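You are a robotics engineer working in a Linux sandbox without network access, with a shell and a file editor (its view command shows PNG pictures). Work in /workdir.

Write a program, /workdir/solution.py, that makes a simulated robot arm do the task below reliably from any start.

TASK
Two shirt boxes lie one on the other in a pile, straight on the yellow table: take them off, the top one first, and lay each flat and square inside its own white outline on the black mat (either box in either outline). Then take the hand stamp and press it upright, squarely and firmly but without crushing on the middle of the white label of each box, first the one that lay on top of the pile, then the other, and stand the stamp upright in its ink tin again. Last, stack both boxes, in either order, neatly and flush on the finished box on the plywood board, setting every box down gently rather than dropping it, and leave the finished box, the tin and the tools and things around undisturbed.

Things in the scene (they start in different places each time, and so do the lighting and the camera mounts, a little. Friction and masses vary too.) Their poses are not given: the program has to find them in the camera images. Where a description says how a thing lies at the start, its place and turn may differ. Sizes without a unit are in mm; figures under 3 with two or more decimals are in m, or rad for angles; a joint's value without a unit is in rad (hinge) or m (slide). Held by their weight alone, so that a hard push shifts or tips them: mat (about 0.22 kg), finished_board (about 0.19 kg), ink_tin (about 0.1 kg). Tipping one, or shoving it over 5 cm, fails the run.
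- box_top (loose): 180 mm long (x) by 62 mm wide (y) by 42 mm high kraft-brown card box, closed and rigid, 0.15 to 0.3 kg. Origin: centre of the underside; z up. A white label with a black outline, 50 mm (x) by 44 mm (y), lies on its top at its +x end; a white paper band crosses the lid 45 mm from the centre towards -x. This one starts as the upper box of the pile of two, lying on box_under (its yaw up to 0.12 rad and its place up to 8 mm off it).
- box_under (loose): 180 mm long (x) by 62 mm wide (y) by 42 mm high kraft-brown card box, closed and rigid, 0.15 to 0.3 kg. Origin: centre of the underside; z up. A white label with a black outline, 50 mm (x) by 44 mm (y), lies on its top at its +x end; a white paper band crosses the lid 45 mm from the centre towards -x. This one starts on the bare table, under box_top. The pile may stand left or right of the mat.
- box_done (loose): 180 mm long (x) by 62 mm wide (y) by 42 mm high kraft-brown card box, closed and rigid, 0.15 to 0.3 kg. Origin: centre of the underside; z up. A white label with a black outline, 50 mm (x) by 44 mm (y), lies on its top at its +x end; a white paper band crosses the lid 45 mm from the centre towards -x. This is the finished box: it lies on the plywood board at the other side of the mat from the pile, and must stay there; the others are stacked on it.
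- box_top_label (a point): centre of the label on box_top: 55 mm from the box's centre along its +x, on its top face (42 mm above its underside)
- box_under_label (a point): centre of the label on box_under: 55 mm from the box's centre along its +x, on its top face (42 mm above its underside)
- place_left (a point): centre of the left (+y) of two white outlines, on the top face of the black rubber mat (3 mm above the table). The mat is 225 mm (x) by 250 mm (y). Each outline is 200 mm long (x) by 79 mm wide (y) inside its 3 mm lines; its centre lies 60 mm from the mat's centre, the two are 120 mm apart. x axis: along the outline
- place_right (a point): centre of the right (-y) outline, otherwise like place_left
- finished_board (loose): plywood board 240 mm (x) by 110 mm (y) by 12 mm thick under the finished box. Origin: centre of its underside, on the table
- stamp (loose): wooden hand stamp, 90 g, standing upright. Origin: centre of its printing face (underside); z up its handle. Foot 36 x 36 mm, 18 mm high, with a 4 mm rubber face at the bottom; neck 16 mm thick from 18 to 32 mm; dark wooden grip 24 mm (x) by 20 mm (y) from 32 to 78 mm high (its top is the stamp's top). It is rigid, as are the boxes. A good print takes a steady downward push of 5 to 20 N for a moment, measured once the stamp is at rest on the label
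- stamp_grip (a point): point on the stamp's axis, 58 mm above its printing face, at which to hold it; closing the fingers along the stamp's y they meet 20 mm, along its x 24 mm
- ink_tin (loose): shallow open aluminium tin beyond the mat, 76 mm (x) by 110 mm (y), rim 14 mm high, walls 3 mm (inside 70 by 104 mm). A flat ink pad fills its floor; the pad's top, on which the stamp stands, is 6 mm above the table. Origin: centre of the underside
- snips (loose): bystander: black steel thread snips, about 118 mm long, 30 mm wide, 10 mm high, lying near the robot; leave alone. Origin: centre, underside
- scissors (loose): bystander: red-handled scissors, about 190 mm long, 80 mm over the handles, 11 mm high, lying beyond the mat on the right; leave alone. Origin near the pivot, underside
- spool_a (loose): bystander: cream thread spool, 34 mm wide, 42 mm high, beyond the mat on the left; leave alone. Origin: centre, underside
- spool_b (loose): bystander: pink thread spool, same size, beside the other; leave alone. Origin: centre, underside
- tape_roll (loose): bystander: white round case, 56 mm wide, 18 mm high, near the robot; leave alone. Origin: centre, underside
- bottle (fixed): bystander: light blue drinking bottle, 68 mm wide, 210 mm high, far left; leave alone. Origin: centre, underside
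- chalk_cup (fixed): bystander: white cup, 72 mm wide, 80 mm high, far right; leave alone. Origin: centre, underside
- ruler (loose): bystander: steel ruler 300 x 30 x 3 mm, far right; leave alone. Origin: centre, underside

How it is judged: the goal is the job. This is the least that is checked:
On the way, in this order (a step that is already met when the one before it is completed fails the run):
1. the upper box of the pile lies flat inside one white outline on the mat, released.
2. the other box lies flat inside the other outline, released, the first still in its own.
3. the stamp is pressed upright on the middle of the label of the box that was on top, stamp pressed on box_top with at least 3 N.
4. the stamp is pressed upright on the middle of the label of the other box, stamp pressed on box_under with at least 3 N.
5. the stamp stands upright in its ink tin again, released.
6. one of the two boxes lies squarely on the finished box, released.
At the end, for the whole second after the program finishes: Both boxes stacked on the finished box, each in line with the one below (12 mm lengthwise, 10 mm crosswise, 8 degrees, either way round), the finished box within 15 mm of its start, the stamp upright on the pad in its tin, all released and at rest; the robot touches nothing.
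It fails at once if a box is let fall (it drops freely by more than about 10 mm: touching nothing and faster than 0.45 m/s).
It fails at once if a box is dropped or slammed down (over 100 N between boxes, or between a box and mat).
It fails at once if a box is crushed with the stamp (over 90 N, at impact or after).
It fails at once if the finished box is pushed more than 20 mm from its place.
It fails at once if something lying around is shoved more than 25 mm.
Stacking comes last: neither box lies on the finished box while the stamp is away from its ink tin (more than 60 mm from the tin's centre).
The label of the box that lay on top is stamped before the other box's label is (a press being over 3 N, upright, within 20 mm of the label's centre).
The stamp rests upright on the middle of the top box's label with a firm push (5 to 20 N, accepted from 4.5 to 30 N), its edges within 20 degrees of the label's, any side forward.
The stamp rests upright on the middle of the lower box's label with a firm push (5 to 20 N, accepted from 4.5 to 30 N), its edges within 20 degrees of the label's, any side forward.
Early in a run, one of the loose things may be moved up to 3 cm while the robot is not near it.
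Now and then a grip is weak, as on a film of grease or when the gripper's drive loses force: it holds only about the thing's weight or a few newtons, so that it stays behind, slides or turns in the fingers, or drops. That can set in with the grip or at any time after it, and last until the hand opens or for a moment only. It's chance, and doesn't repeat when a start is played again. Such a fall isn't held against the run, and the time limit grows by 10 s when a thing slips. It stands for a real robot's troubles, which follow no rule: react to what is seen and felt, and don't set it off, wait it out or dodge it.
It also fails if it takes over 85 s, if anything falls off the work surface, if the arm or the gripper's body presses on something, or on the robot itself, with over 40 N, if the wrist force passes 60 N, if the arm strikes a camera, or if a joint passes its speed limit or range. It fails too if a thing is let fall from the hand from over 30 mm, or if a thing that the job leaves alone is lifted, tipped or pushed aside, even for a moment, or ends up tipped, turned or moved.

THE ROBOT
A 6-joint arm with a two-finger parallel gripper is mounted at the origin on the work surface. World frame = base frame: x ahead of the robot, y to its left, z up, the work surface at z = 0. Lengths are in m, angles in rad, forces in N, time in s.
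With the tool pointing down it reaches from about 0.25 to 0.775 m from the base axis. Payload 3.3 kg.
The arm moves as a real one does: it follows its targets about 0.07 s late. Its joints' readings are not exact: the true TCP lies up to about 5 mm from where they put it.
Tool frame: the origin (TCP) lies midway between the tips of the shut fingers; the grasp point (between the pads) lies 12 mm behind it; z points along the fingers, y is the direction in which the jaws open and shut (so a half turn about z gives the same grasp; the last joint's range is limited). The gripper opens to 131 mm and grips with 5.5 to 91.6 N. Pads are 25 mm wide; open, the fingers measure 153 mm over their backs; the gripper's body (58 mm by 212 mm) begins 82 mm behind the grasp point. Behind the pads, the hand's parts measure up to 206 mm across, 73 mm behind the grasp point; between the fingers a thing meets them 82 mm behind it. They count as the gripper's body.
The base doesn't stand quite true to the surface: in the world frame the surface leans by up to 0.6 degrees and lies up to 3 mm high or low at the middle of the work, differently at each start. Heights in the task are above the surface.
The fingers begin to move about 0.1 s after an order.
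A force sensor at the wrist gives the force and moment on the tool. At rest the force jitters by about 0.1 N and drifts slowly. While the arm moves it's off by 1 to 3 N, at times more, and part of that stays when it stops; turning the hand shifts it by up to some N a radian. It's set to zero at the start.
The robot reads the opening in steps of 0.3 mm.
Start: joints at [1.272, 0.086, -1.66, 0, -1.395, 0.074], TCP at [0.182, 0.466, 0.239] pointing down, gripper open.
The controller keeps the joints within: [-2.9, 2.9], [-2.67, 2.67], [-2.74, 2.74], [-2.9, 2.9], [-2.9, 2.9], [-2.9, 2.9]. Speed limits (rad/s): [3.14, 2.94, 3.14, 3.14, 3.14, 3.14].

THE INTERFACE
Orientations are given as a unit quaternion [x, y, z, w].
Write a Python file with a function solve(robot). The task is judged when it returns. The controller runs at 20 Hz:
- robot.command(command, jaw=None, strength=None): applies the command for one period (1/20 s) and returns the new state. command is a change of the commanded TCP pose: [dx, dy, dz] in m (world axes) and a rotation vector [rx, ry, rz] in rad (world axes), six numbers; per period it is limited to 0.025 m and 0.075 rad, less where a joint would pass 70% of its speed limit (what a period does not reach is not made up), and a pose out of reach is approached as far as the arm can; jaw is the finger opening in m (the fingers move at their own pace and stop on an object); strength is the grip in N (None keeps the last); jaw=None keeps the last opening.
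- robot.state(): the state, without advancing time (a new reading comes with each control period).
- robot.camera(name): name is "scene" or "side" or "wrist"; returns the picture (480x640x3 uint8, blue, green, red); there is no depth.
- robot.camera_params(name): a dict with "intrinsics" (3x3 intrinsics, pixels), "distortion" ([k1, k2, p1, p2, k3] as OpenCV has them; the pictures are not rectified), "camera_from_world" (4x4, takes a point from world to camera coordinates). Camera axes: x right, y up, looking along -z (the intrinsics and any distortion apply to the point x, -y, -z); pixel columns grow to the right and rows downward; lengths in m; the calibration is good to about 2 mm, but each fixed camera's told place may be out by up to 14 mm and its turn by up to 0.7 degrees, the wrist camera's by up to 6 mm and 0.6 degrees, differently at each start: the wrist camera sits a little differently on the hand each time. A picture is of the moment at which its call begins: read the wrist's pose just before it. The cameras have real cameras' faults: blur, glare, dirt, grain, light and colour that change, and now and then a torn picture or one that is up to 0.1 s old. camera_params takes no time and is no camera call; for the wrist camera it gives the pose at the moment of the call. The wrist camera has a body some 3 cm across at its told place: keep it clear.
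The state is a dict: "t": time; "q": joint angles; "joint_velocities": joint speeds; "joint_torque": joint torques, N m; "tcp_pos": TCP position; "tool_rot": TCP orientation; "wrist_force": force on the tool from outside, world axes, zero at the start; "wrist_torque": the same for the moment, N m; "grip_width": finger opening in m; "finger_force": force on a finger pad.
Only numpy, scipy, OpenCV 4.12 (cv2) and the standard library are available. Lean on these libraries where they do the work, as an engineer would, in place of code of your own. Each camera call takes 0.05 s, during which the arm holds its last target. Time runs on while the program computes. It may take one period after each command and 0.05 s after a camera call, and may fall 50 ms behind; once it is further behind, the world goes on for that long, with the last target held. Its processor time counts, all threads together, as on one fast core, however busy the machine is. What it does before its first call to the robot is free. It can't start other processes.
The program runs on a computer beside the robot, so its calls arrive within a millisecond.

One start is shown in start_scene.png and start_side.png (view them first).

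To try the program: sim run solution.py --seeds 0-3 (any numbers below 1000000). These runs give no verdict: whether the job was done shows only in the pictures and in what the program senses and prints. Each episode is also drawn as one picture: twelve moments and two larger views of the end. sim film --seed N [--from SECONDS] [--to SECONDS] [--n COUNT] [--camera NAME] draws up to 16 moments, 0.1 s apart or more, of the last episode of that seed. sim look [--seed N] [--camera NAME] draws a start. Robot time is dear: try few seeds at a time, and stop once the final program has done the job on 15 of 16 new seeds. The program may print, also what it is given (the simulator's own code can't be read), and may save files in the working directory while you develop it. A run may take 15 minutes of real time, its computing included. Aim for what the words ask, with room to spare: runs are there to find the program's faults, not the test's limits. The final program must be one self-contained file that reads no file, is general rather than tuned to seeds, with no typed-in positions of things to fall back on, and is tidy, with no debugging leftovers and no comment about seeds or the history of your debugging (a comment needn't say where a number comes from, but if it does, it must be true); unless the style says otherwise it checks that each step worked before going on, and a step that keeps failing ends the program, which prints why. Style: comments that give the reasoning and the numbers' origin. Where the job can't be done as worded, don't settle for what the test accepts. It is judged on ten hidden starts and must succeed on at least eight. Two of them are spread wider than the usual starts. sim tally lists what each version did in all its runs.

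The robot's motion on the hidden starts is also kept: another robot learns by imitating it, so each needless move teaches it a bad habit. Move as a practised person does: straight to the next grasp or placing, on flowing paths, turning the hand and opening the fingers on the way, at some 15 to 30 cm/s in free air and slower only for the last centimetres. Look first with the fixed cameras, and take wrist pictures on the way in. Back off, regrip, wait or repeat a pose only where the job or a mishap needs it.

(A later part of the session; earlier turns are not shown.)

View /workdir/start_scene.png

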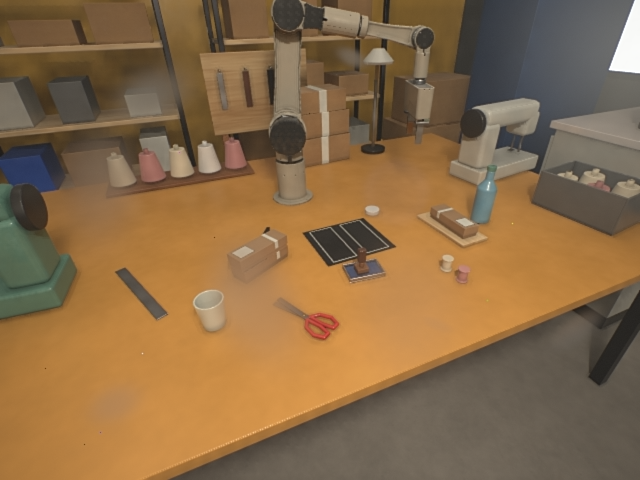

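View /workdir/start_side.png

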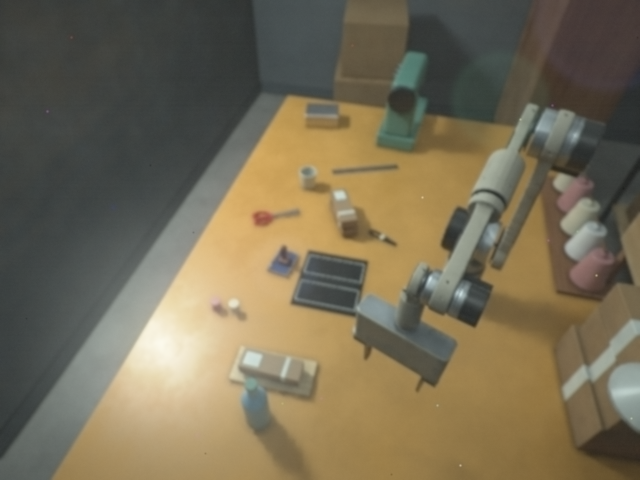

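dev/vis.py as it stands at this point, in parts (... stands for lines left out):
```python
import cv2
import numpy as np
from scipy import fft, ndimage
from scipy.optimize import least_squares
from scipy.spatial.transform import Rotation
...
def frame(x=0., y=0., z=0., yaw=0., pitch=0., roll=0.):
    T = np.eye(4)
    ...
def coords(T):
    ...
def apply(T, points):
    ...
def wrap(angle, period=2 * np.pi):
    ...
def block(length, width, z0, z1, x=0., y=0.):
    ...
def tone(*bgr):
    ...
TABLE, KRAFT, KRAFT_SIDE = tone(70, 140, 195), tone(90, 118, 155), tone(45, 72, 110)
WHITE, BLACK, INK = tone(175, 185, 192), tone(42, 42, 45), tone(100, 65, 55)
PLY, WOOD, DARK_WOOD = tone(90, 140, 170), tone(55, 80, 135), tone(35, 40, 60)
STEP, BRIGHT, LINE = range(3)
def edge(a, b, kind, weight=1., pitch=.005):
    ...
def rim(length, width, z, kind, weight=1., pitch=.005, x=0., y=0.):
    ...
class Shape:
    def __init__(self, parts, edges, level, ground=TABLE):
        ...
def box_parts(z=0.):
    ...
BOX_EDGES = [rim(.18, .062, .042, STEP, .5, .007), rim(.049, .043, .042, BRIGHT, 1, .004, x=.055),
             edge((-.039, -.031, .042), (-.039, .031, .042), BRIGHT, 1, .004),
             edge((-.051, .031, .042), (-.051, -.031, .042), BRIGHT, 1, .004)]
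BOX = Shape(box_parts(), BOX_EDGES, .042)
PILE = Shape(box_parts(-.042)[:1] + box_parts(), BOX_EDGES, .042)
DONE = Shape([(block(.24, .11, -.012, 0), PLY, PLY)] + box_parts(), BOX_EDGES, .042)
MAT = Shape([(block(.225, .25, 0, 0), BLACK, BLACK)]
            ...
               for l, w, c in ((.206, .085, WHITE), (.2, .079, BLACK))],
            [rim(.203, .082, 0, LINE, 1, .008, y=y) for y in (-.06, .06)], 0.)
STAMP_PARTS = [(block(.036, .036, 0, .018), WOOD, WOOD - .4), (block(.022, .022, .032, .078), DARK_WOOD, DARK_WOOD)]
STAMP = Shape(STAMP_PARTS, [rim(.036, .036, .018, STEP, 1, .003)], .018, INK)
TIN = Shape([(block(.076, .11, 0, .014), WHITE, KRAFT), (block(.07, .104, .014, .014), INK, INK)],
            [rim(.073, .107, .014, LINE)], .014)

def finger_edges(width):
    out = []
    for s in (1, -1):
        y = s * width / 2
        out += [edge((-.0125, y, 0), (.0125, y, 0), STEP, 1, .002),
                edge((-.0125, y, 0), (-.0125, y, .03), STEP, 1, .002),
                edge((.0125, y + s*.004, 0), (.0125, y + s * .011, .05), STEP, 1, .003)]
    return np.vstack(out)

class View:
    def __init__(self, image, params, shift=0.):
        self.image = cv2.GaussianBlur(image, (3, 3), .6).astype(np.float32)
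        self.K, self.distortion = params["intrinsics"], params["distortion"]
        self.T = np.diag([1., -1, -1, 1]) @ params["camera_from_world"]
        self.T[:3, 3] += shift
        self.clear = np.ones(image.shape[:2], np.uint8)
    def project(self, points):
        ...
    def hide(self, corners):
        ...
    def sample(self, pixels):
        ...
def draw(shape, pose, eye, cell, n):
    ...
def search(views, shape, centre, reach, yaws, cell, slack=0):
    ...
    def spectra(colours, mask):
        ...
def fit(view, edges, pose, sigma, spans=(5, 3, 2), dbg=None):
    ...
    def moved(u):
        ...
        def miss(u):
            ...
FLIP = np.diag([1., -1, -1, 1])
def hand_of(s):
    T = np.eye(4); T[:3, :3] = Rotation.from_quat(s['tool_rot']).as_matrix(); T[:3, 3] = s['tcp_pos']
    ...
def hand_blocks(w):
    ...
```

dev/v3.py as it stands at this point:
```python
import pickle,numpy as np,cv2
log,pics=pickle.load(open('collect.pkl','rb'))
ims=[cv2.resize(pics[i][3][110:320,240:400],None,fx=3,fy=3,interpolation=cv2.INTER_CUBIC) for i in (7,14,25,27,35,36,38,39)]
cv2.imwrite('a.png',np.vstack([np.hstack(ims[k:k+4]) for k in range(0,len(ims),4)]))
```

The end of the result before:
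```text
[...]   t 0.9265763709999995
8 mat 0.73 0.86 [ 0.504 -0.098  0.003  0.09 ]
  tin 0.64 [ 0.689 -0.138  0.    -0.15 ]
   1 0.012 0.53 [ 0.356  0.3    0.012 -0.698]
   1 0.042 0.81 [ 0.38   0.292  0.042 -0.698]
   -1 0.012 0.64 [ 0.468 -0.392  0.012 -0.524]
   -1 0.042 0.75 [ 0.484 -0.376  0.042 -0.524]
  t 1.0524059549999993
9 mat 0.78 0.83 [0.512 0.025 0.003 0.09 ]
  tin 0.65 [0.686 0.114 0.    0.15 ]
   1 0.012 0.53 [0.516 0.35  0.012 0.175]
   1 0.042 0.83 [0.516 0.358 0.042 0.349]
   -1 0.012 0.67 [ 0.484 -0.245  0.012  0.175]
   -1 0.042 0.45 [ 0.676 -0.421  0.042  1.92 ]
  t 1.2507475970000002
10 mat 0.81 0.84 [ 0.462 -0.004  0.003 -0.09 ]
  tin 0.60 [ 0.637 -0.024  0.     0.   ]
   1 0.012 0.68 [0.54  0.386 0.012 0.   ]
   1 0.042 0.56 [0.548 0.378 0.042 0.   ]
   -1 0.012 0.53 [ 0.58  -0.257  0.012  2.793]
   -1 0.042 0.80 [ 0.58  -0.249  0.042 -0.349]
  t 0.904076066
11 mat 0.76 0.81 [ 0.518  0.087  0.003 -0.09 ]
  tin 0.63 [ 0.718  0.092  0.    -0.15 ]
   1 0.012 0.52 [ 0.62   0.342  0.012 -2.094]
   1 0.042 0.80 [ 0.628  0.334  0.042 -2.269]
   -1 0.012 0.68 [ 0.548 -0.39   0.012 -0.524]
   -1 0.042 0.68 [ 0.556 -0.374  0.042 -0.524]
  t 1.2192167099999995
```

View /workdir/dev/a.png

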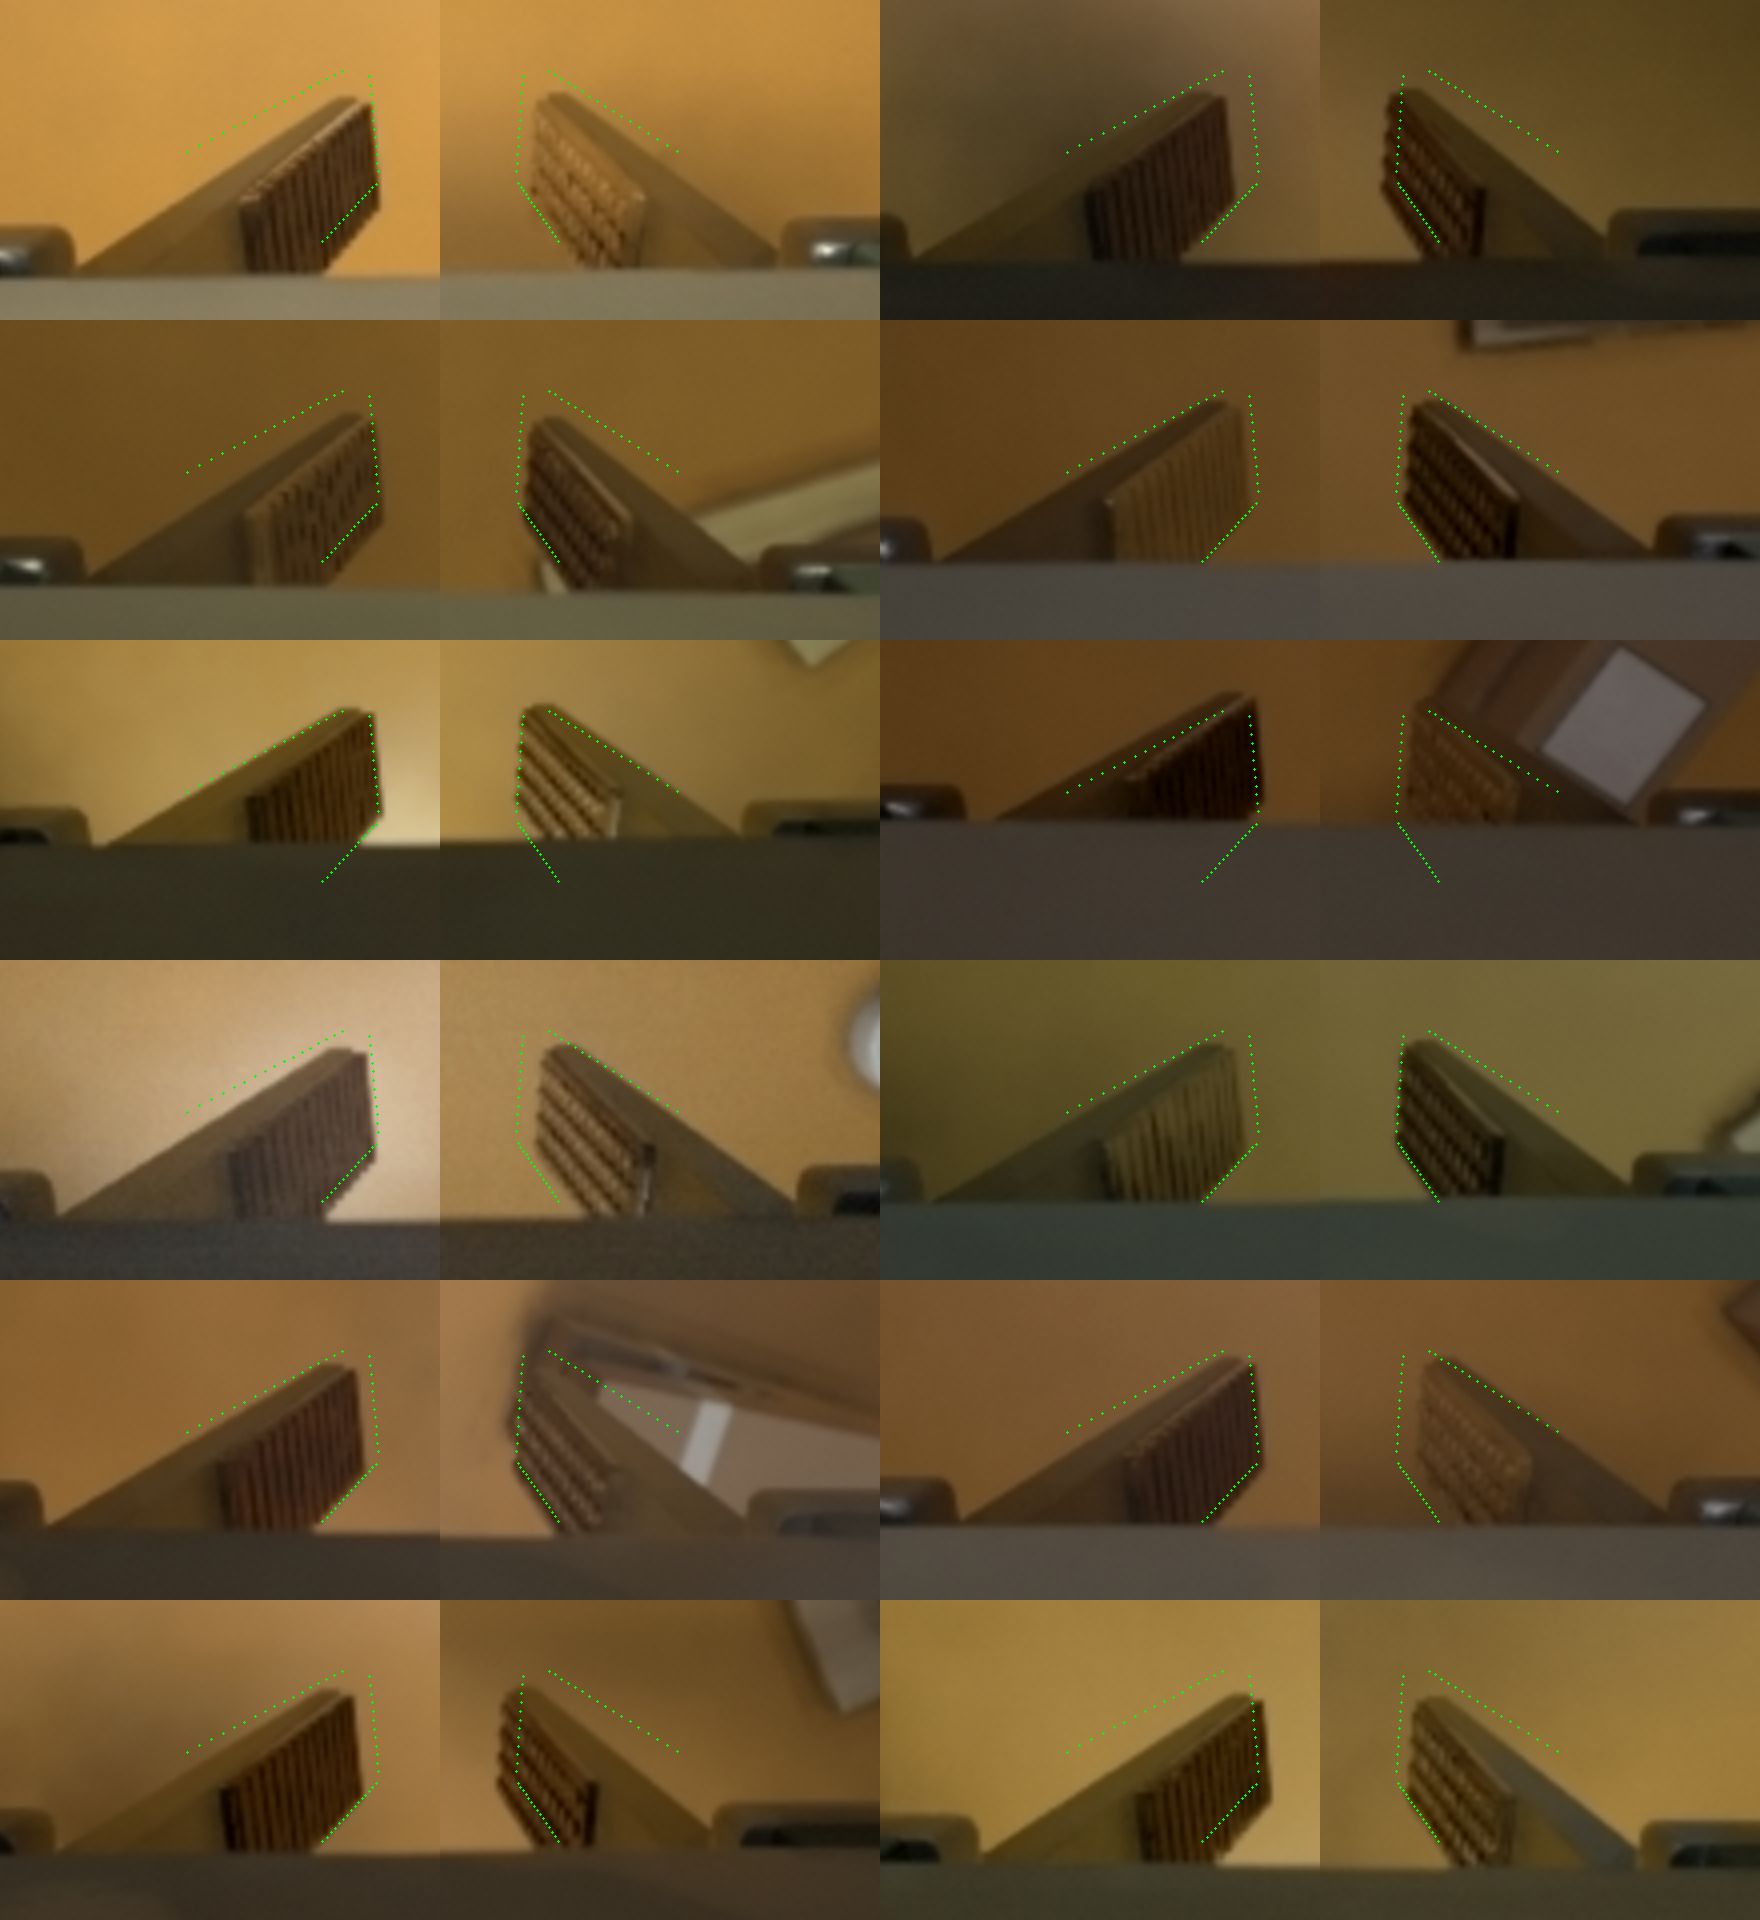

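```bash
cd /workdir/dev; cat > t2.py <<'E'
from vis import *
import pickle,time
np.set_printoptions(precision=2,suppress=True,linewidth=200)
def fe(width,a,b,xb=.0125):
    out=[]
    for s in (1,-1):
        y=s*width/2
        out+=[edge((-.0125,y,0),(.0125,y,0),STEP,1,.002),edge((-.0125,y,0),(-.0125,y,.02),STEP,1,.002),
              edge((.0125,y+s*a,0),(xb,y+s*b,.06),STEP,1,.004)]
    return np.vstack(out)
D=[pickle.load(open(f's{i}.pkl','rb')) for i in range(12)]
def run(a,b,show=False):
    tot=[];ims=[];xs=[]
    for d in D:
        v=View(*d['wrist']); H=hand_of(d['s']); E=fe(d['s']['grip_width'],a,b)
        best=None
        for x in(-.004,0,.004):
            for y in (-.004,0,.004):
                g={}; T,s,_=fit(v,E,H@frame(x,y),[.004,.004,.004,0,0,0],(4,2),g)
                if best is None or s>best[1]: best=T,s,g
        T,s,g=best; tot.append(s); xs.append((np.linalg.inv(H)@T)[:3,3]*1000)
        if show:
            print(xs[-1],s)
            im=cv2.resize(d['wrist'][0],None,fx=4,fy=4,interpolation=cv2.INTER_CUBIC)
            for p in v.project(apply(T,E[:,:3])): cv2.circle(im,tuple((p*4+1.5).astype(int)),1,(0,255,0),-1)
            ims.append(np.hstack([im[240*4:320*4,140*4:250*4],im[240*4:320*4,370*4:480*4]]))
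    if show: cv2.imwrite('a.png',np.vstack([np.hstack(ims[k:k+2]) for k in range(0,12,2)]))
    return np.mean(tot),np.mean(xs,0)
R=[]
for a in(.003,.005,.007):
    for b in (.002,.004,.006,.008):
        r=run(a,b); print(a,b,r); R.append((r[0],a,b))
print(max(R)); run(*max(R)[1:],True)
E
python3 t2.py
```

View /workdir/dev/a.png

```text
0.003 0.002 (np.float64(0.6171171171171171), array([-1.18,  0.  ,  2.64]))
0.003 0.004 (np.float64(0.6824324324324325), array([-0.32, -0.11,  2.66]))
0.003 0.006 (np.float64(0.7815315315315315), array([ 0.31, -0.22,  3.  ]))
0.003 0.008 (np.float64(0.8806306306306307), array([-0.35, -0.34,  3.36]))
0.005 0.002 (np.float64(0.6689189189189189), array([-0.91, -0.2 ,  2.87]))
0.005 0.004 (np.float64(0.6959459459459459), array([-1.  , -0.15,  2.84]))
0.005 0.006 (np.float64(0.7837837837837839), array([-0.32, -0.28,  3.2 ]))
0.005 0.008 (np.float64(0.8806306306306307), array([-0.86, -0.29,  3.3 ]))
0.007 0.002 (np.float64(0.6351351351351352), array([-0.55, -0.18,  3.  ]))
0.007 0.004 (np.float64(0.6745495495495497), array([-1.55, -0.15,  2.92]))
0.007 0.006 (np.float64(0.7173423423423423), array([-0.87, -0.19,  2.99]))
0.007 0.008 (np.float64(0.7702702702702703), array([-1.35, -0.05,  2.76]))
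(np.float64(0.8806306306306307), 0.005, 0.008)
[-2.86 -2.26  6.3 ] 0.7702702702702703
[-2.09  3.65  4.16] 0.9459459459459459
[-3.86 -1.15  1.55] 0.9459459459459459
[ 0.46 -0.31  5.55] 0.972972972972973
[ 1.65 -0.96  0.48] 0.7972972972972973
[ 4.59 -1.53  0.18] 0.7837837837837838
[-0.21 -2.13  7.73] 0.8243243243243243
[-0.14  0.93  5.18] 0.9054054054054054
[-1.1   1.99  2.76] 0.8918918918918919
[ 0.43 -2.75  4.38] 0.8918918918918919
[-2.92  3.39  0.94] 0.9054054054054054
[-4.22 -2.32  0.35] 0.9324324324324325
```

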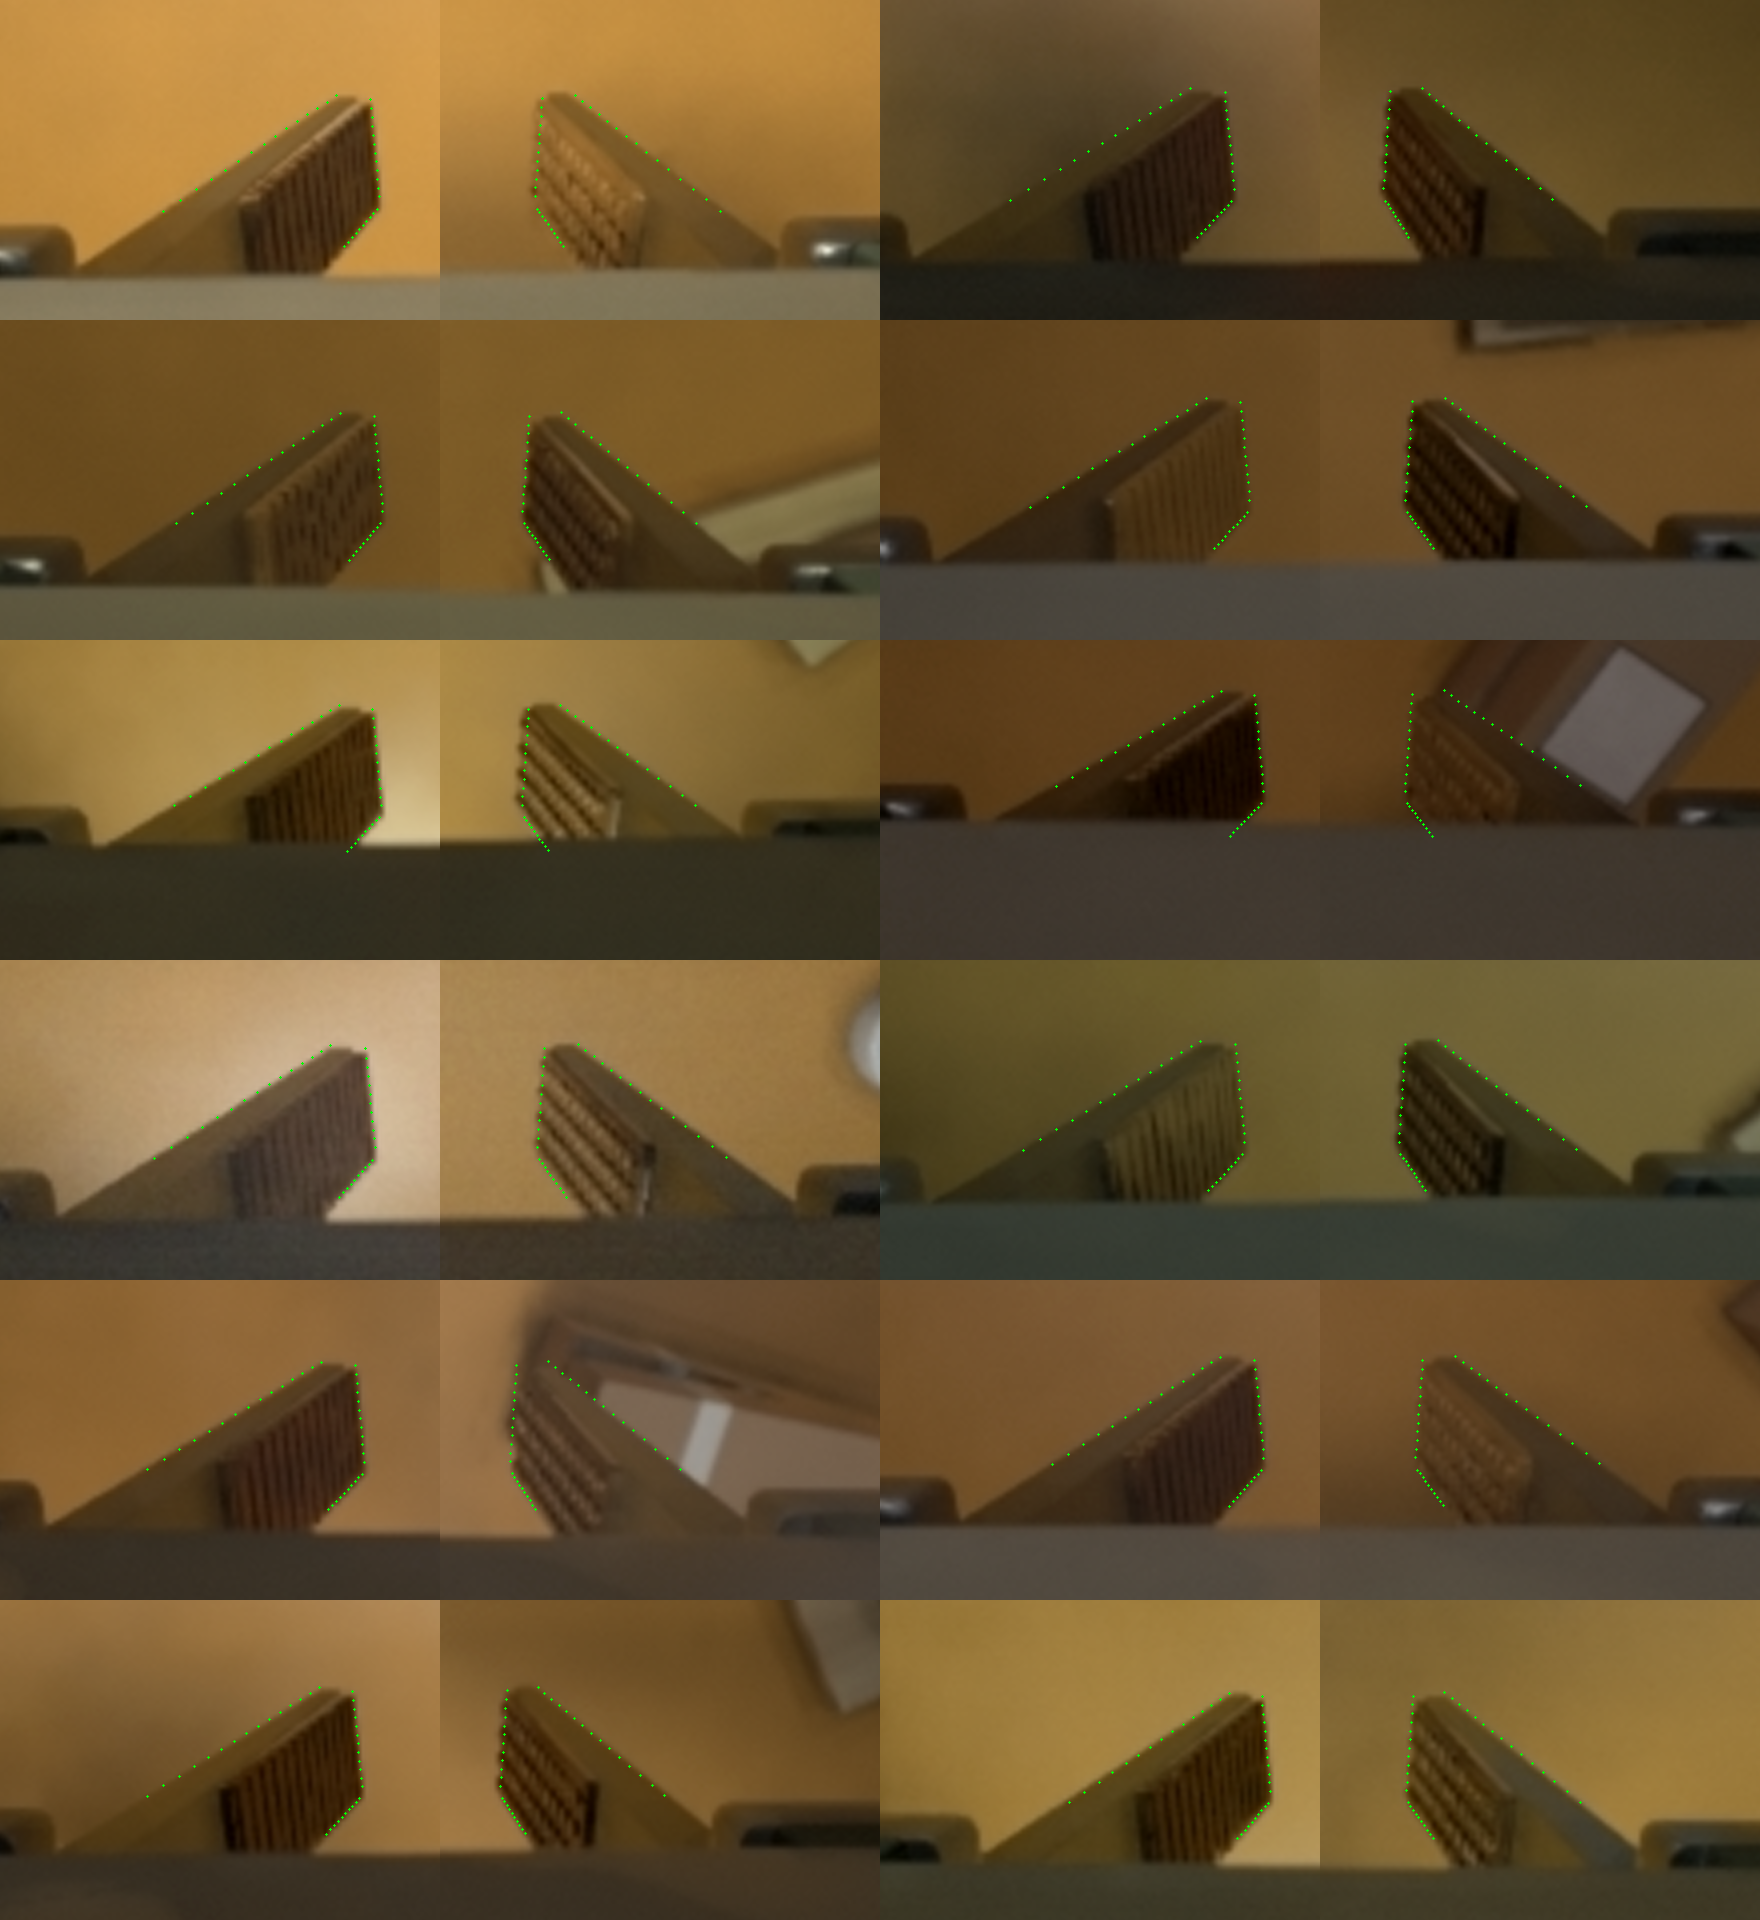

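```bash
cd /workdir/dev; python3 - <<'E'
import re
s=open('vis.py').read()
a=s.index('def finger_edges'); b=s.index('class View')
s=s[:a]+'''def finger_edges(width):
    out = []
    for s in (1, -1):
        y = s * width / 2
        out += [edge((-.0125, y, .002), (.0125, y, .002), STEP, 1, .002),
                edge((-.0125, y, .002), (-.0125, y, .022), STEP, 1, .002),
                edge((.0125, y + s*.004, .002), (.0125, y + s * .0085, .062), STEP, 1, .004)]
    return np.vstack(out)

'''+s[b:]
open('vis.py','w').write(s)
E
cat > t3.py <<'E'
from vis import *
import pickle,time
np.set_printoptions(precision=1,suppress=True,linewidth=200)
log,pics=pickle.load(open('collect.pkl','rb'))
def calib(s,p,im):
    v=View(im,p);H=hand_of(s)
    T,q,_=max((fit(v,finger_edges(s['grip_width']),H@frame(x,y),[.004,.004,.004,0,0,0],(4,2)) for x in(-.004,0,.004) for y in(-.004,0,.004)),key=lambda r:r[1])
    return v.T[:3,:3]@(T-H)[:3,3],q
for k in (0,1,2,5,13,14,24): r=calib(*pics[k][1:]); print(r[0]*1000,r[1])
shift=calib(*pics[0][1:])[0]
def show(T): c=coords(T); return np.r_[c[:3]*1000,np.degrees(c[3:])]
def view(k,held=None):
    tag,s,p,im=pics[k]; v=View(im,p,shift); H=hand_of(s)
    for b in hand_blocks(s['grip_width']): v.hide(apply(H,b))
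    if held is not None: v.hide(apply(H,held))
    return v,H
res={}
def go(name,shape,P,ks,cell,yaws,reach,sig=[.01,.01,.006,.1,0,0],held=None):
    for k in ks:
        v,H=view(k,held(k) if held else None); t0=time.process_time()
        sc,T=search([v],shape,np.array(P[:3]),reach,P[3]+np.array(yaws),cell); t1=time.process_time()
        g={};T2,q,seen=fit(v,shape.edges,T,sig,dbg=g); t2=time.process_time()
        print(name,k,'%.2f'%sc,show(T)[:4],show(T2),'q %.2f seen %.2f'%(q,seen),'ms %.0f %.0f'%((t1-t0)*1e3,(t2-t1)*1e3),'hand',show(H)[:4])
        if g: res.setdefault(name,[]).append(g)
Y=np.arange(-.24,.25,.08)
go('done',DONE,[.588,.343,.012,-.35],range(0,16),.005,Y,.045)
go('pile',PILE,[.444,-.389,.042,-.17],range(19,27),.005,Y,.045)
go('mat',MAT,[.434,.049,.003,-.09],list(range(3,25))+list(range(30,35)),.005,[-.08,0,.08],.04,held=lambda k: block(.18,.062,-.012,.03) if k>26 else None)
go('tin',TIN,[.62,.084,0,0],list(range(5,18))+[36,38,39],.004,Y,.04)
go('stamp',STAMP,[.62,.084,.010,0],list(range(8,18))+[36],.002,np.arange(8)*np.pi/16,.035,[.005,.005,0,.2,0,0])
for k in range(27,35):
    v,H=view(k); g={}
    v.clear[:]=1; v.hide(apply(H,hand_blocks(.062)[0]))
    T,q,seen=fit(v,BOX.edges,H@frame(0,0,-.012),[.01,.003,.01,.02,.1,0],(8,4,2),g); print('held',k,show(np.linalg.inv(H)@T),q,seen); res.setdefault('held',[]).append(g)
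v,H=view(35);T,q,seen=fit(v,BOX.edges,frame(.435,-.014,.007,-.07),[.01,.01,.01,.1,0,0],(8,4,2)); print(show(T),q)
np.set_printoptions(precision=2)
for n in('done','pile','held'):
    e=np.vstack([g['e'] for g in res[n][3:]]);m=np.concatenate([g['miss'] for g in res[n][3:]]);b=np.concatenate([g['b'] for g in res[n][3:]])
    key=np.c_[e[:,3:5].round(),e[:,6],np.where(abs(e[:,3])>.5,e[:,1],e[:,0]).round(4)]
    for u in np.unique(key,axis=0): i=(key==u).all(1); print(n,u*[1,1,1,1000],'%.2f %.2f b %.2f'%(np.median(m[i]),np.std(m[i]),np.median(b[i])))
E
python3 t3.py
```

```text
[ 2.4  3.7 -4. ] 0.8243243243243243
[ 2.2  3.2 -4.3] 0.8783783783783784
[ 1.9  2.9 -3.3] 0.9324324324324325
[ 1.9  2.8 -3.4] 0.9054054054054054
[ 2.7  2.6 -8.4] 0.7837837837837838
[ 2.2  2.5 -5.6] 0.7027027027027027
[ 2.3  3.3 -4.5] 0.8783783783783784
done 0 0.73 [608.  323.   12.  -15.5] [602.6 325.8  15.7 -16.4   0.    0. ] q 0.72 seen 0.74 ms 20 11 hand [182.  465.4 238.1  68.6]
done 1 0.73 [608.  323.   12.  -20.1] [607.6 322.1   9.9 -17.    0.    0. ] q 0.68 seen 0.99 ms 17 12 hand [233.1 449.5 234.4  58. ]
done 2 0.74 [608.  323.   12.  -20.1] [607.2 323.6  11.3 -17.4   0.    0. ] q 0.65 seen 1.00 ms 18 13 hand [367.8 410.1 221.7  30.3]
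done 3 0.47 [608.  328.   12.  -15.5] [605.9 326.4  14.1 -16.9   0.    0. ] q 0.70 seen 1.00 ms 17 13 hand [512.8 369.6 208.    0.8]
done 4 0.55 [603.  328.   12.  -20.1] [605.3 327.2  14.5 -16.4   0.    0. ] q 0.77 seen 1.00 ms 18 13 hand [587.7 346.7 200.3 -14.7]
done 5 0.55 [603.  328.   12.  -20.1] [605.3 327.3  14.5 -16.5   0.    0. ] q 0.77 seen 1.00 ms 16 12 hand [588.2 346.2 200.2 -14.9]
done 6 0.54 [603.  328.   12.  -20.1] [605.3 327.   14.4 -16.4   0.    0. ] q 0.77 seen 0.93 ms 17 13 hand [588.  346.  163.1 -14.9]
done 7 0.43 [603.  328.   12.  -20.1] [605.6 327.1  15.5 -16.5   0.    0. ] q 0.55 seen 0.87 ms 17 13 hand [587.3 345.6 100.9 -14.9]
done 8 0.42 [603.  328.   12.  -20.1] [605.6 327.   15.5 -16.5   0.    0. ] q 0.60 seen 0.84 ms 16 13 hand [587.5 345.7  98.9 -14.9]
done 9 0.45 [603.  323.   12.  -10.9] [605.6 327.   15.1 -16.8   0.    0. ] q 0.80 seen 0.70 ms 18 13 hand [589.1 316.6 106.7 -13.1]
done 10 0.70 [608.  323.   12.  -15.5] [605.4 327.1  16.5 -17.    0.    0. ] q 0.85 seen 0.64 ms 17 11 hand [594.1 231.6 127.1  -8.2]
done 11 0.74 [603.  328.   12.  -15.5] [604.5 326.9  17.4 -16.6   0.    0. ] q 0.84 seen 0.76 ms 17 11 hand [599.8 139.2 148.7  -3. ]
done 12 0.75 [603.  328.   12.  -15.5] [604.  326.7  18.1 -16.5   0.    0. ] q 0.96 seen 0.89 ms 17 13 hand [601.2  87.4 160.4  -0.1]
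done 13 0.74 [603.  328.   12.  -15.5] [604.  326.7  18.1 -16.4   0.    0. ] q 0.97 seen 0.89 ms 19 14 hand [600.4  85.9 160.5  -0. ]
done 14 0.75 [603.  328.   12.  -15.5] [604.4 329.2  15.3 -16.3   0.    0. ] q 0.86 seen 0.59 ms 19 11 hand [614.7  86.  107.7   0. ]
done 15 0.78 [603.  328.   12.  -15.5] [604.3 327.6  16.9 -16.3   0.    0. ] q 0.74 seen 0.88 ms 19 14 hand [578.8  77.9 111.9  -0.8]
pile 19 0.57 [ 459.  -404.    42.   -14.3] [ 455.9 -412.7   42.1   -7.1    0.     0. ] q 0.84 seen 0.61 ms 15 12 hand [435.2 -38.7 182.   -4. ]
pile 20 0.57 [ 454.  -409.    42.   -14.3] [ 454.9 -416.8   37.8   -7.3    0.     0. ] q 0.71 seen 1.00 ms 12 13 hand [ 436.2 -130.2  188.    -4.9]
pile 21 0.61 [ 454.  -404.    42.   -14.3] [ 454.1 -415.4   39.8   -6.8    0.     0. ] q 0.83 seen 1.00 ms 13 14 hand [ 437.1 -245.9  193.9   -6. ]
pile 22 0.76 [ 454.  -414.    42.    -5.2] [ 453.9 -414.5   41.3   -6.8    0.     0. ] q 0.75 seen 0.86 ms 13 11 hand [ 437.9 -348.4  198.7   -6.9]
pile 23 0.81 [ 454.  -414.    42.    -5.2] [ 453.5 -414.7   41.1   -6.2    0.     0. ] q 0.92 seen 0.93 ms 13 11 hand [ 438.3 -400.8  200.3   -7.4]
pile 24 0.80 [ 454.  -414.    42.    -5.2] [ 453.5 -414.6   41.1   -6.2    0.     0. ] q 0.91 seen 0.93 ms 13 11 hand [ 438.  -401.9  200.1   -7.5]
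pile 25 0.79 [ 454.  -414.    42.    -5.2] [ 454.  -415.7   41.1   -6.1    0.     0. ] q 0.75 seen 0.75 ms 13 11 hand [ 437.5 -401.5  119.8   -7.5]
pile 26 0.71 [ 459.  -424.    42.    -0.6] [ 455.  -416.7   38.5   -6.2    0.     0. ] q 0.91 seen 0.57 ms 12 11 hand [ 437.6 -401.6   57.5   -7.5]
mat 3 0.82 [454.   34.    3.   -5.2] [453.6  28.1  -0.6  -4.1   0.    0. ] q 1.00 seen 0.64 ms 11 10 hand [512.8 369.6 208.    0.8]
mat 4 0.82 [454.   34.    3.   -5.2] [453.3  28.9  -0.7  -4.    0.    0. ] q 1.00 seen 0.70 ms 10 10 hand [587.7 346.7 200.3 -14.7]
mat 5 0.82 [454.   34.    3.   -5.2] [453.4  28.9  -0.7  -4.    0.    0. ] q 1.00 seen 0.70 ms 10 10 hand [588.2 346.2 200.2 -14.9]
mat 6 0.81 [459.   14.    3.   -5.2] [456.1  10.5  -1.4  -3.8   0.    0. ] q 1.00 seen 0.69 ms 10 11 hand [588.  346.  163.1 -14.9]
mat 7 0.83 [459.   14.    3.   -5.2] [456.4  10.5  -0.1  -3.9   0.    0. ] q 1.00 seen 0.41 ms 10 10 hand [587.3 345.6 100.9 -14.9]
mat 8 0.81 [459.   14.    3.   -5.2] [456.5  11.    0.3  -4.    0.    0. ] q 1.00 seen 0.41 ms 9 9 hand [587.5 345.7  98.9 -14.9]
mat 9 0.83 [459.   14.    3.   -5.2] [456.6  11.8   1.   -4.    0.    0. ] q 0.98 seen 0.39 ms 10 10 hand [589.1 316.6 106.7 -13.1]
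mat 10 0.73 [459.   14.    3.   -5.2] [456.1  12.7   1.4  -3.9   0.    0. ] q 1.00 seen 0.37 ms 9 9 hand [594.1 231.6 127.1  -8.2]
mat 11 0.48 [459.   14.    3.   -5.2] [455.8  13.9   3.4  -3.8   0.    0. ] q 1.00 seen 0.24 ms 9 9 hand [599.8 139.2 148.7  -3. ]
mat 12 0.46 [469.    9.    3.   -0.6] [469.8  13.3   4.5  -3.9   0.    0. ] q 0.91 seen 0.25 ms 9 10 hand [601.2  87.4 160.4  -0.1]
mat 13 0.45 [469.    9.    3.   -0.6] [469.8  13.2   4.7  -3.9   0.    0. ] q 0.91 seen 0.25 ms 10 9 hand [600.4  85.9 160.5  -0. ]
mat 14 0.14 [469.    9.    3.   -0.6] [469.5  13.    2.4  -3.8   0.    0. ] q 0.86 seen 0.16 ms 9 8 hand [614.7  86.  107.7   0. ]
mat 15 0.46 [459.   14.    3.   -5.2] [456.   13.4   3.4  -3.8   0.    0. ] q 1.00 seen 0.20 ms 10 8 hand [578.8  77.9 111.9  -0.8]
mat 16 0.76 [459.   14.    3.   -5.2] [456.1  14.7   4.8  -4.1   0.    0. ] q 1.00 seen 0.62 ms 9 10 hand [488.   57.9 117.7  -2.8]
mat 17 0.72 [459.   14.    3.   -5.2] [456.5  14.9   5.   -4.1   0.    0. ] q 1.00 seen 0.79 ms 9 10 hand [435.5  46.3 121.5  -4. ]
mat 18 0.70 [459.   14.    3.   -5.2] [458.5  14.1   4.5  -4.3   0.    0. ] q 0.74 seen 0.63 ms 9 11 hand [434.5 -10.2  19.5  -4.1]
mat 19 0.77 [459.   14.    3.   -5.2] [455.8  15.2   6.6  -4.2   0.    0. ] q 1.00 seen 0.86 ms 10 11 hand [435.2 -38.7 182.   -4. ]
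mat 20 0.75 [454.    9.    3.   -0.6] [454.4   5.8   9.2  -4.3   0.    0. ] q 0.78 seen 0.77 ms 9 11 hand [ 436.2 -130.2  188.    -4.9]
mat 21 0.81 [454.   19.    3.   -5.2] [454.5  13.   11.8  -4.4   0.    0. ] q 1.00 seen 0.77 ms 10 11 hand [ 437.1 -245.9  193.9   -6. ]
mat 22 0.76 [454.   24.    3.   -5.2] [454.1  11.   14.1  -4.3   0.    0. ] q 1.00 seen 0.74 ms 10 11 hand [ 437.9 -348.4  198.7   -6.9]
mat 23 0.74 [454.   24.    3.   -5.2] [453.9   9.6  15.4  -4.2   0.    0. ] q 1.00 seen 0.64 ms 9 11 hand [ 438.3 -400.8  200.3   -7.4]
mat 24 0.73 [454.   24.    3.   -5.2] [453.9   9.6  15.4  -4.2   0.    0. ] q 1.00 seen 0.64 ms 9 11 hand [ 438.  -401.9  200.1   -7.5]
mat 30 0.77 [459.   19.    3.   -5.2] [455.   11.8  11.   -4.    0.    0. ] q 1.00 seen 0.64 ms 10 11 hand [ 436.2 -225.4   90.6   -6. ]
mat 31 0.77 [454.   34.    3.   -5.2] [455.2  29.7   9.3  -3.7   0.    0. ] q 0.95 seen 0.56 ms 9 10 hand [435.4 -88.2  90.9  -4.7]
mat 32 0.60 [454.   14.    3.   -5.2] [456.3  15.    6.2  -4.1   0.    0. ] q 0.88 seen 0.43 ms 10 11 hand [435.2 -14.7  90.6  -4. ]
mat 33 0.61 [454.   14.    3.   -5.2] [456.3  15.    6.2  -4.2   0.    0. ] q 0.87 seen 0.44 ms 9 11 hand [435.1 -13.5  90.4  -4. ]
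mat 34 0.62 [459.   14.    3.   -5.2] [458.1  14.3   5.5  -4.    0.    0. ] q 0.88 seen 0.43 ms 9 11 hand [434.6 -13.6  34.7  -4. ]
tin 5 0.69 [636.   68.    0.    4.6] [634.4  66.4  -2.2   2.1   0.    0. ] q 0.90 seen 1.00 ms 13 10 hand [588.2 346.2 200.2 -14.9]
tin 6 0.68 [636.   68.    0.    4.6] [634.6  65.3  -3.9   2.    0.    0. ] q 0.93 seen 1.00 ms 12 10 hand [588.  346.  163.1 -14.9]
tin 7 0.62 [636.   68.    0.    4.6] [635.1  64.6  -3.3   2.    0.    0. ] q 0.92 seen 1.00 ms 11 10 hand [587.3 345.6 100.9 -14.9]
tin 8 0.62 [636.   68.    0.    4.6] [635.1  64.7  -2.9   1.9   0.    0. ] q 0.92 seen 1.00 ms 11 10 hand [587.5 345.7  98.9 -14.9]
tin 9 0.65 [636.   64.    0.    4.6] [635.1  65.3  -1.6   1.9   0.    0. ] q 0.90 seen 1.00 ms 11 9 hand [589.1 316.6 106.7 -13.1]
tin 10 0.70 [636.   68.    0.    4.6] [634.4  65.9  -1.6   2.    0.    0. ] q 1.00 seen 1.00 ms 11 10 hand [594.1 231.6 127.1  -8.2]
tin 11 0.73 [636.   68.    0.    4.6] [633.6  66.9  -0.7   1.9   0.    0. ] q 1.00 seen 1.00 ms 11 10 hand [599.8 139.2 148.7  -3. ]
tin 12 0.75 [632.   68.    0.    4.6] [633.2  67.4   0.4   2.    0.    0. ] q 0.99 seen 1.00 ms 12 9 hand [601.2  87.4 160.4  -0.1]
tin 13 0.74 [632.   68.    0.    4.6] [633.3  67.5   0.6   2.    0.    0. ] q 1.00 seen 1.00 ms 12 9 hand [600.4  85.9 160.5  -0. ]
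tin 14 0.71 [636.   68.    0.    4.6] [633.7  67.    1.1   2.1   0.    0. ] q 1.00 seen 0.92 ms 12 9 hand [614.7  86.  107.7   0. ]
tin 15 0.73 [636.   68.    0.    4.6] [633.4  67.3  -0.7   1.9   0.    0. ] q 1.00 seen 1.00 ms 12 9 hand [578.8  77.9 111.9  -0.8]
tin 16 0.75 [632.   68.    0.    4.6] [633.5  67.3  -0.3   1.7   0.    0. ] q 0.93 seen 1.00 ms 11 9 hand [488.   57.9 117.7  -2.8]
tin 17 0.71 [636.   68.    0.    4.6] [634.1  67.6   0.9   1.8   0.    0. ] q 0.93 seen 1.00 ms 11 10 hand [435.5  46.3 121.5  -4. ]
tin 36 0.66 [636.   68.    0.    4.6] [634.3  66.6   1.3   2.2   0.    0. ] q 0.90 seen 0.85 ms 12 16 hand [615.8  86.   51.8   0. ]
tin 38 0.60 [636.   80.    0.   -4.6] [634.7  81.4   1.   -3.9   0.    0. ] q 0.92 seen 0.86 ms 24 18 hand [616.6  86.2 121.3   0. ]
tin 39 0.84 [636.   84.    0.   -4.6] [634.6  81.8   2.5  -4.5   0.    0. ] q 1.00 seen 1.00 ms 25 17 hand [490.  -17.4 116.1  -4. ]
stamp 8 0.49 [638.   84.   10.   78.8] [633.5  87.5  10.   94.9   0.    0. ] q 0.83 seen 1.00 ms 36 20 hand [587.5 345.7  98.9 -14.9]
stamp 9 0.45 [638.   82.   10.   78.8] [633.7  84.8  10.   94.7   0.    0. ] q 0.73 seen 1.00 ms 35 18 hand [589.1 316.6 106.7 -13.1]
stamp 10 0.54 [636.   78.   10.   11.3] [633.7  77.2  10.    5.    0.    0. ] q 0.73 seen 1.00 ms 37 17 hand [594.1 231.6 127.1  -8.2]
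stamp 11 0.40 [634.   72.   10.   11.3] [632.8  75.5  10.    4.8   0.    0. ] q 0.75 seen 1.00 ms 36 15 hand [599.8 139.2 148.7  -3. ]
stamp 12 0.36 [586.  118.   10.   67.5] [586.  116.8  10.   74.5   0.    0. ] q 0.23 seen 1.00 ms 19 20 hand [601.2  87.4 160.4  -0.1]
stamp 13 0.37 [586.  118.   10.   67.5] [586.2 115.1  10.   74.9   0.    0. ] q 0.23 seen 1.00 ms 33 22 hand [600.4  85.9 160.5  -0. ]
stamp 14 0.41 [586.  114.   10.   67.5] [585.3 118.   10.   77.6   0.    0. ] q 0.41 seen 0.56 ms 34 19 hand [614.7  86.  107.7   0. ]
stamp 15 0.34 [632.   74.   10.   11.3] [632.5  74.2  10.    5.8   0.    0. ] q 0.96 seen 1.00 ms 26 9 hand [578.8  77.9 111.9  -0.8]
stamp 16 0.35 [630.  74.  10.   0.] [630.6  74.2  10.    5.    0.    0. ] q 0.83 seen 1.00 ms 19 12 hand [488.   57.9 117.7  -2.8]
stamp 17 0.38 [632.  74.  10.   0.] [631.7  74.5  10.    4.8   0.    0. ] q 0.81 seen 1.00 ms 21 8 hand [435.5  46.3 121.5  -4. ]
stamp 36 0.30 [586.  98.  10.   0.] [585.2  98.4  10.    2.4   0.    0. ] q 0.78 seen 0.38 ms 18 15 hand [615.8  86.   51.8   0. ]
held 27 [ -1.3   1.1 -17.8  -1.6   1.1   0. ] 0.3858267716535433 0.5472972972972973
held 28 [ -2.9   1.  -18.4  -1.5   0.7   0. ] 0.3700787401574803 0.5472972972972973
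held 29 [  1.3   1.2 -18.9  -1.7   0.2   0. ] 0.41732283464566927 0.5472972972972973
held 30 [ -4.5   0.8 -17.8  -1.3   0.9  -0. ] 0.3700787401574803 0.5472972972972973
held 31 [ -4.4   1.1 -16.3  -1.5   1.8   0. ] 0.3700787401574803 0.5472972972972973
held 32 [ -2.8   1.  -16.1  -1.5   1.8   0. ] 0.4015748031496063 0.5472972972972973
held 33 [ -4.    1.1 -16.4  -1.6   1.5   0. ] 0.3858267716535433 0.5472972972972973
held 34 [ -4.5   1.5 -11.9  -1.9   4.8   0. ] 0.33858267716535434 0.5472972972972973
[444.1 -12.8   3.8  -5.6   0.    0. ] 0.42105263157894735
done [-1.  0.  0. 31.] 0.14 0.83 b 0.03
done [-1.   0.   1.  21.5] -0.38 0.41 b 0.14
done [  0.  -1.   0. -90.] -0.04 0.61 b 0.03
done [  0.  -1.   1. -51.] 1.03 0.25 b 0.07
done [ 0.  -1.   1.  30.5] -0.53 0.29 b 0.12
done [ 0.  1.  0. 90.] -0.06 0.75 b 0.07
done [  0.   1.   1. -39.] 0.01 0.22 b 0.08
done [ 0.   1.   1.  79.5] -0.04 0.08 b 0.14
done [  1.   0.   0. -31.] 0.04 0.74 b 0.12
done [  1.    0.    1.  -21.5] -0.20 0.17 b 0.15
pile [-1.  0.  0. 31.] 0.02 1.00 b 0.04
pile [-1.   0.   1.  21.5] -0.77 0.28 b 0.16
pile [  0.  -1.   1. -51.] 0.39 0.12 b 0.12
pile [ 0.  -1.   1.  30.5] -0.80 0.41 b 0.16
pile [ 0.  1.  0. 90.] -0.23 0.64 b 0.06
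pile [  0.   1.   1. -39.] 0.06 0.17 b 0.12
pile [ 0.   1.   1.  79.5] -0.00 0.08 b 0.17
pile [  1.   0.   0. -31.] -0.25 0.53 b 0.09
pile [  1.    0.    1.  -21.5] -0.14 0.09 b 0.17
held [-1.  0.  0. 31.] 0.31 0.65 b 0.12
held [-1.   0.   1.  21.5] -0.19 0.98 b 0.15
held [ 0.  -1.   1.  30.5] 0.26 1.20 b 0.01
held [ 0.  1.  0. 90.] 0.48 1.40 b 0.00
held [ 0.   1.   1.  79.5] 0.66 2.02 b -0.00
held [  1.   0.   0. -31.] 0.48 0.49 b 0.15
held [  1.    0.    1.  -21.5] -0.18 0.94 b 0.15
```

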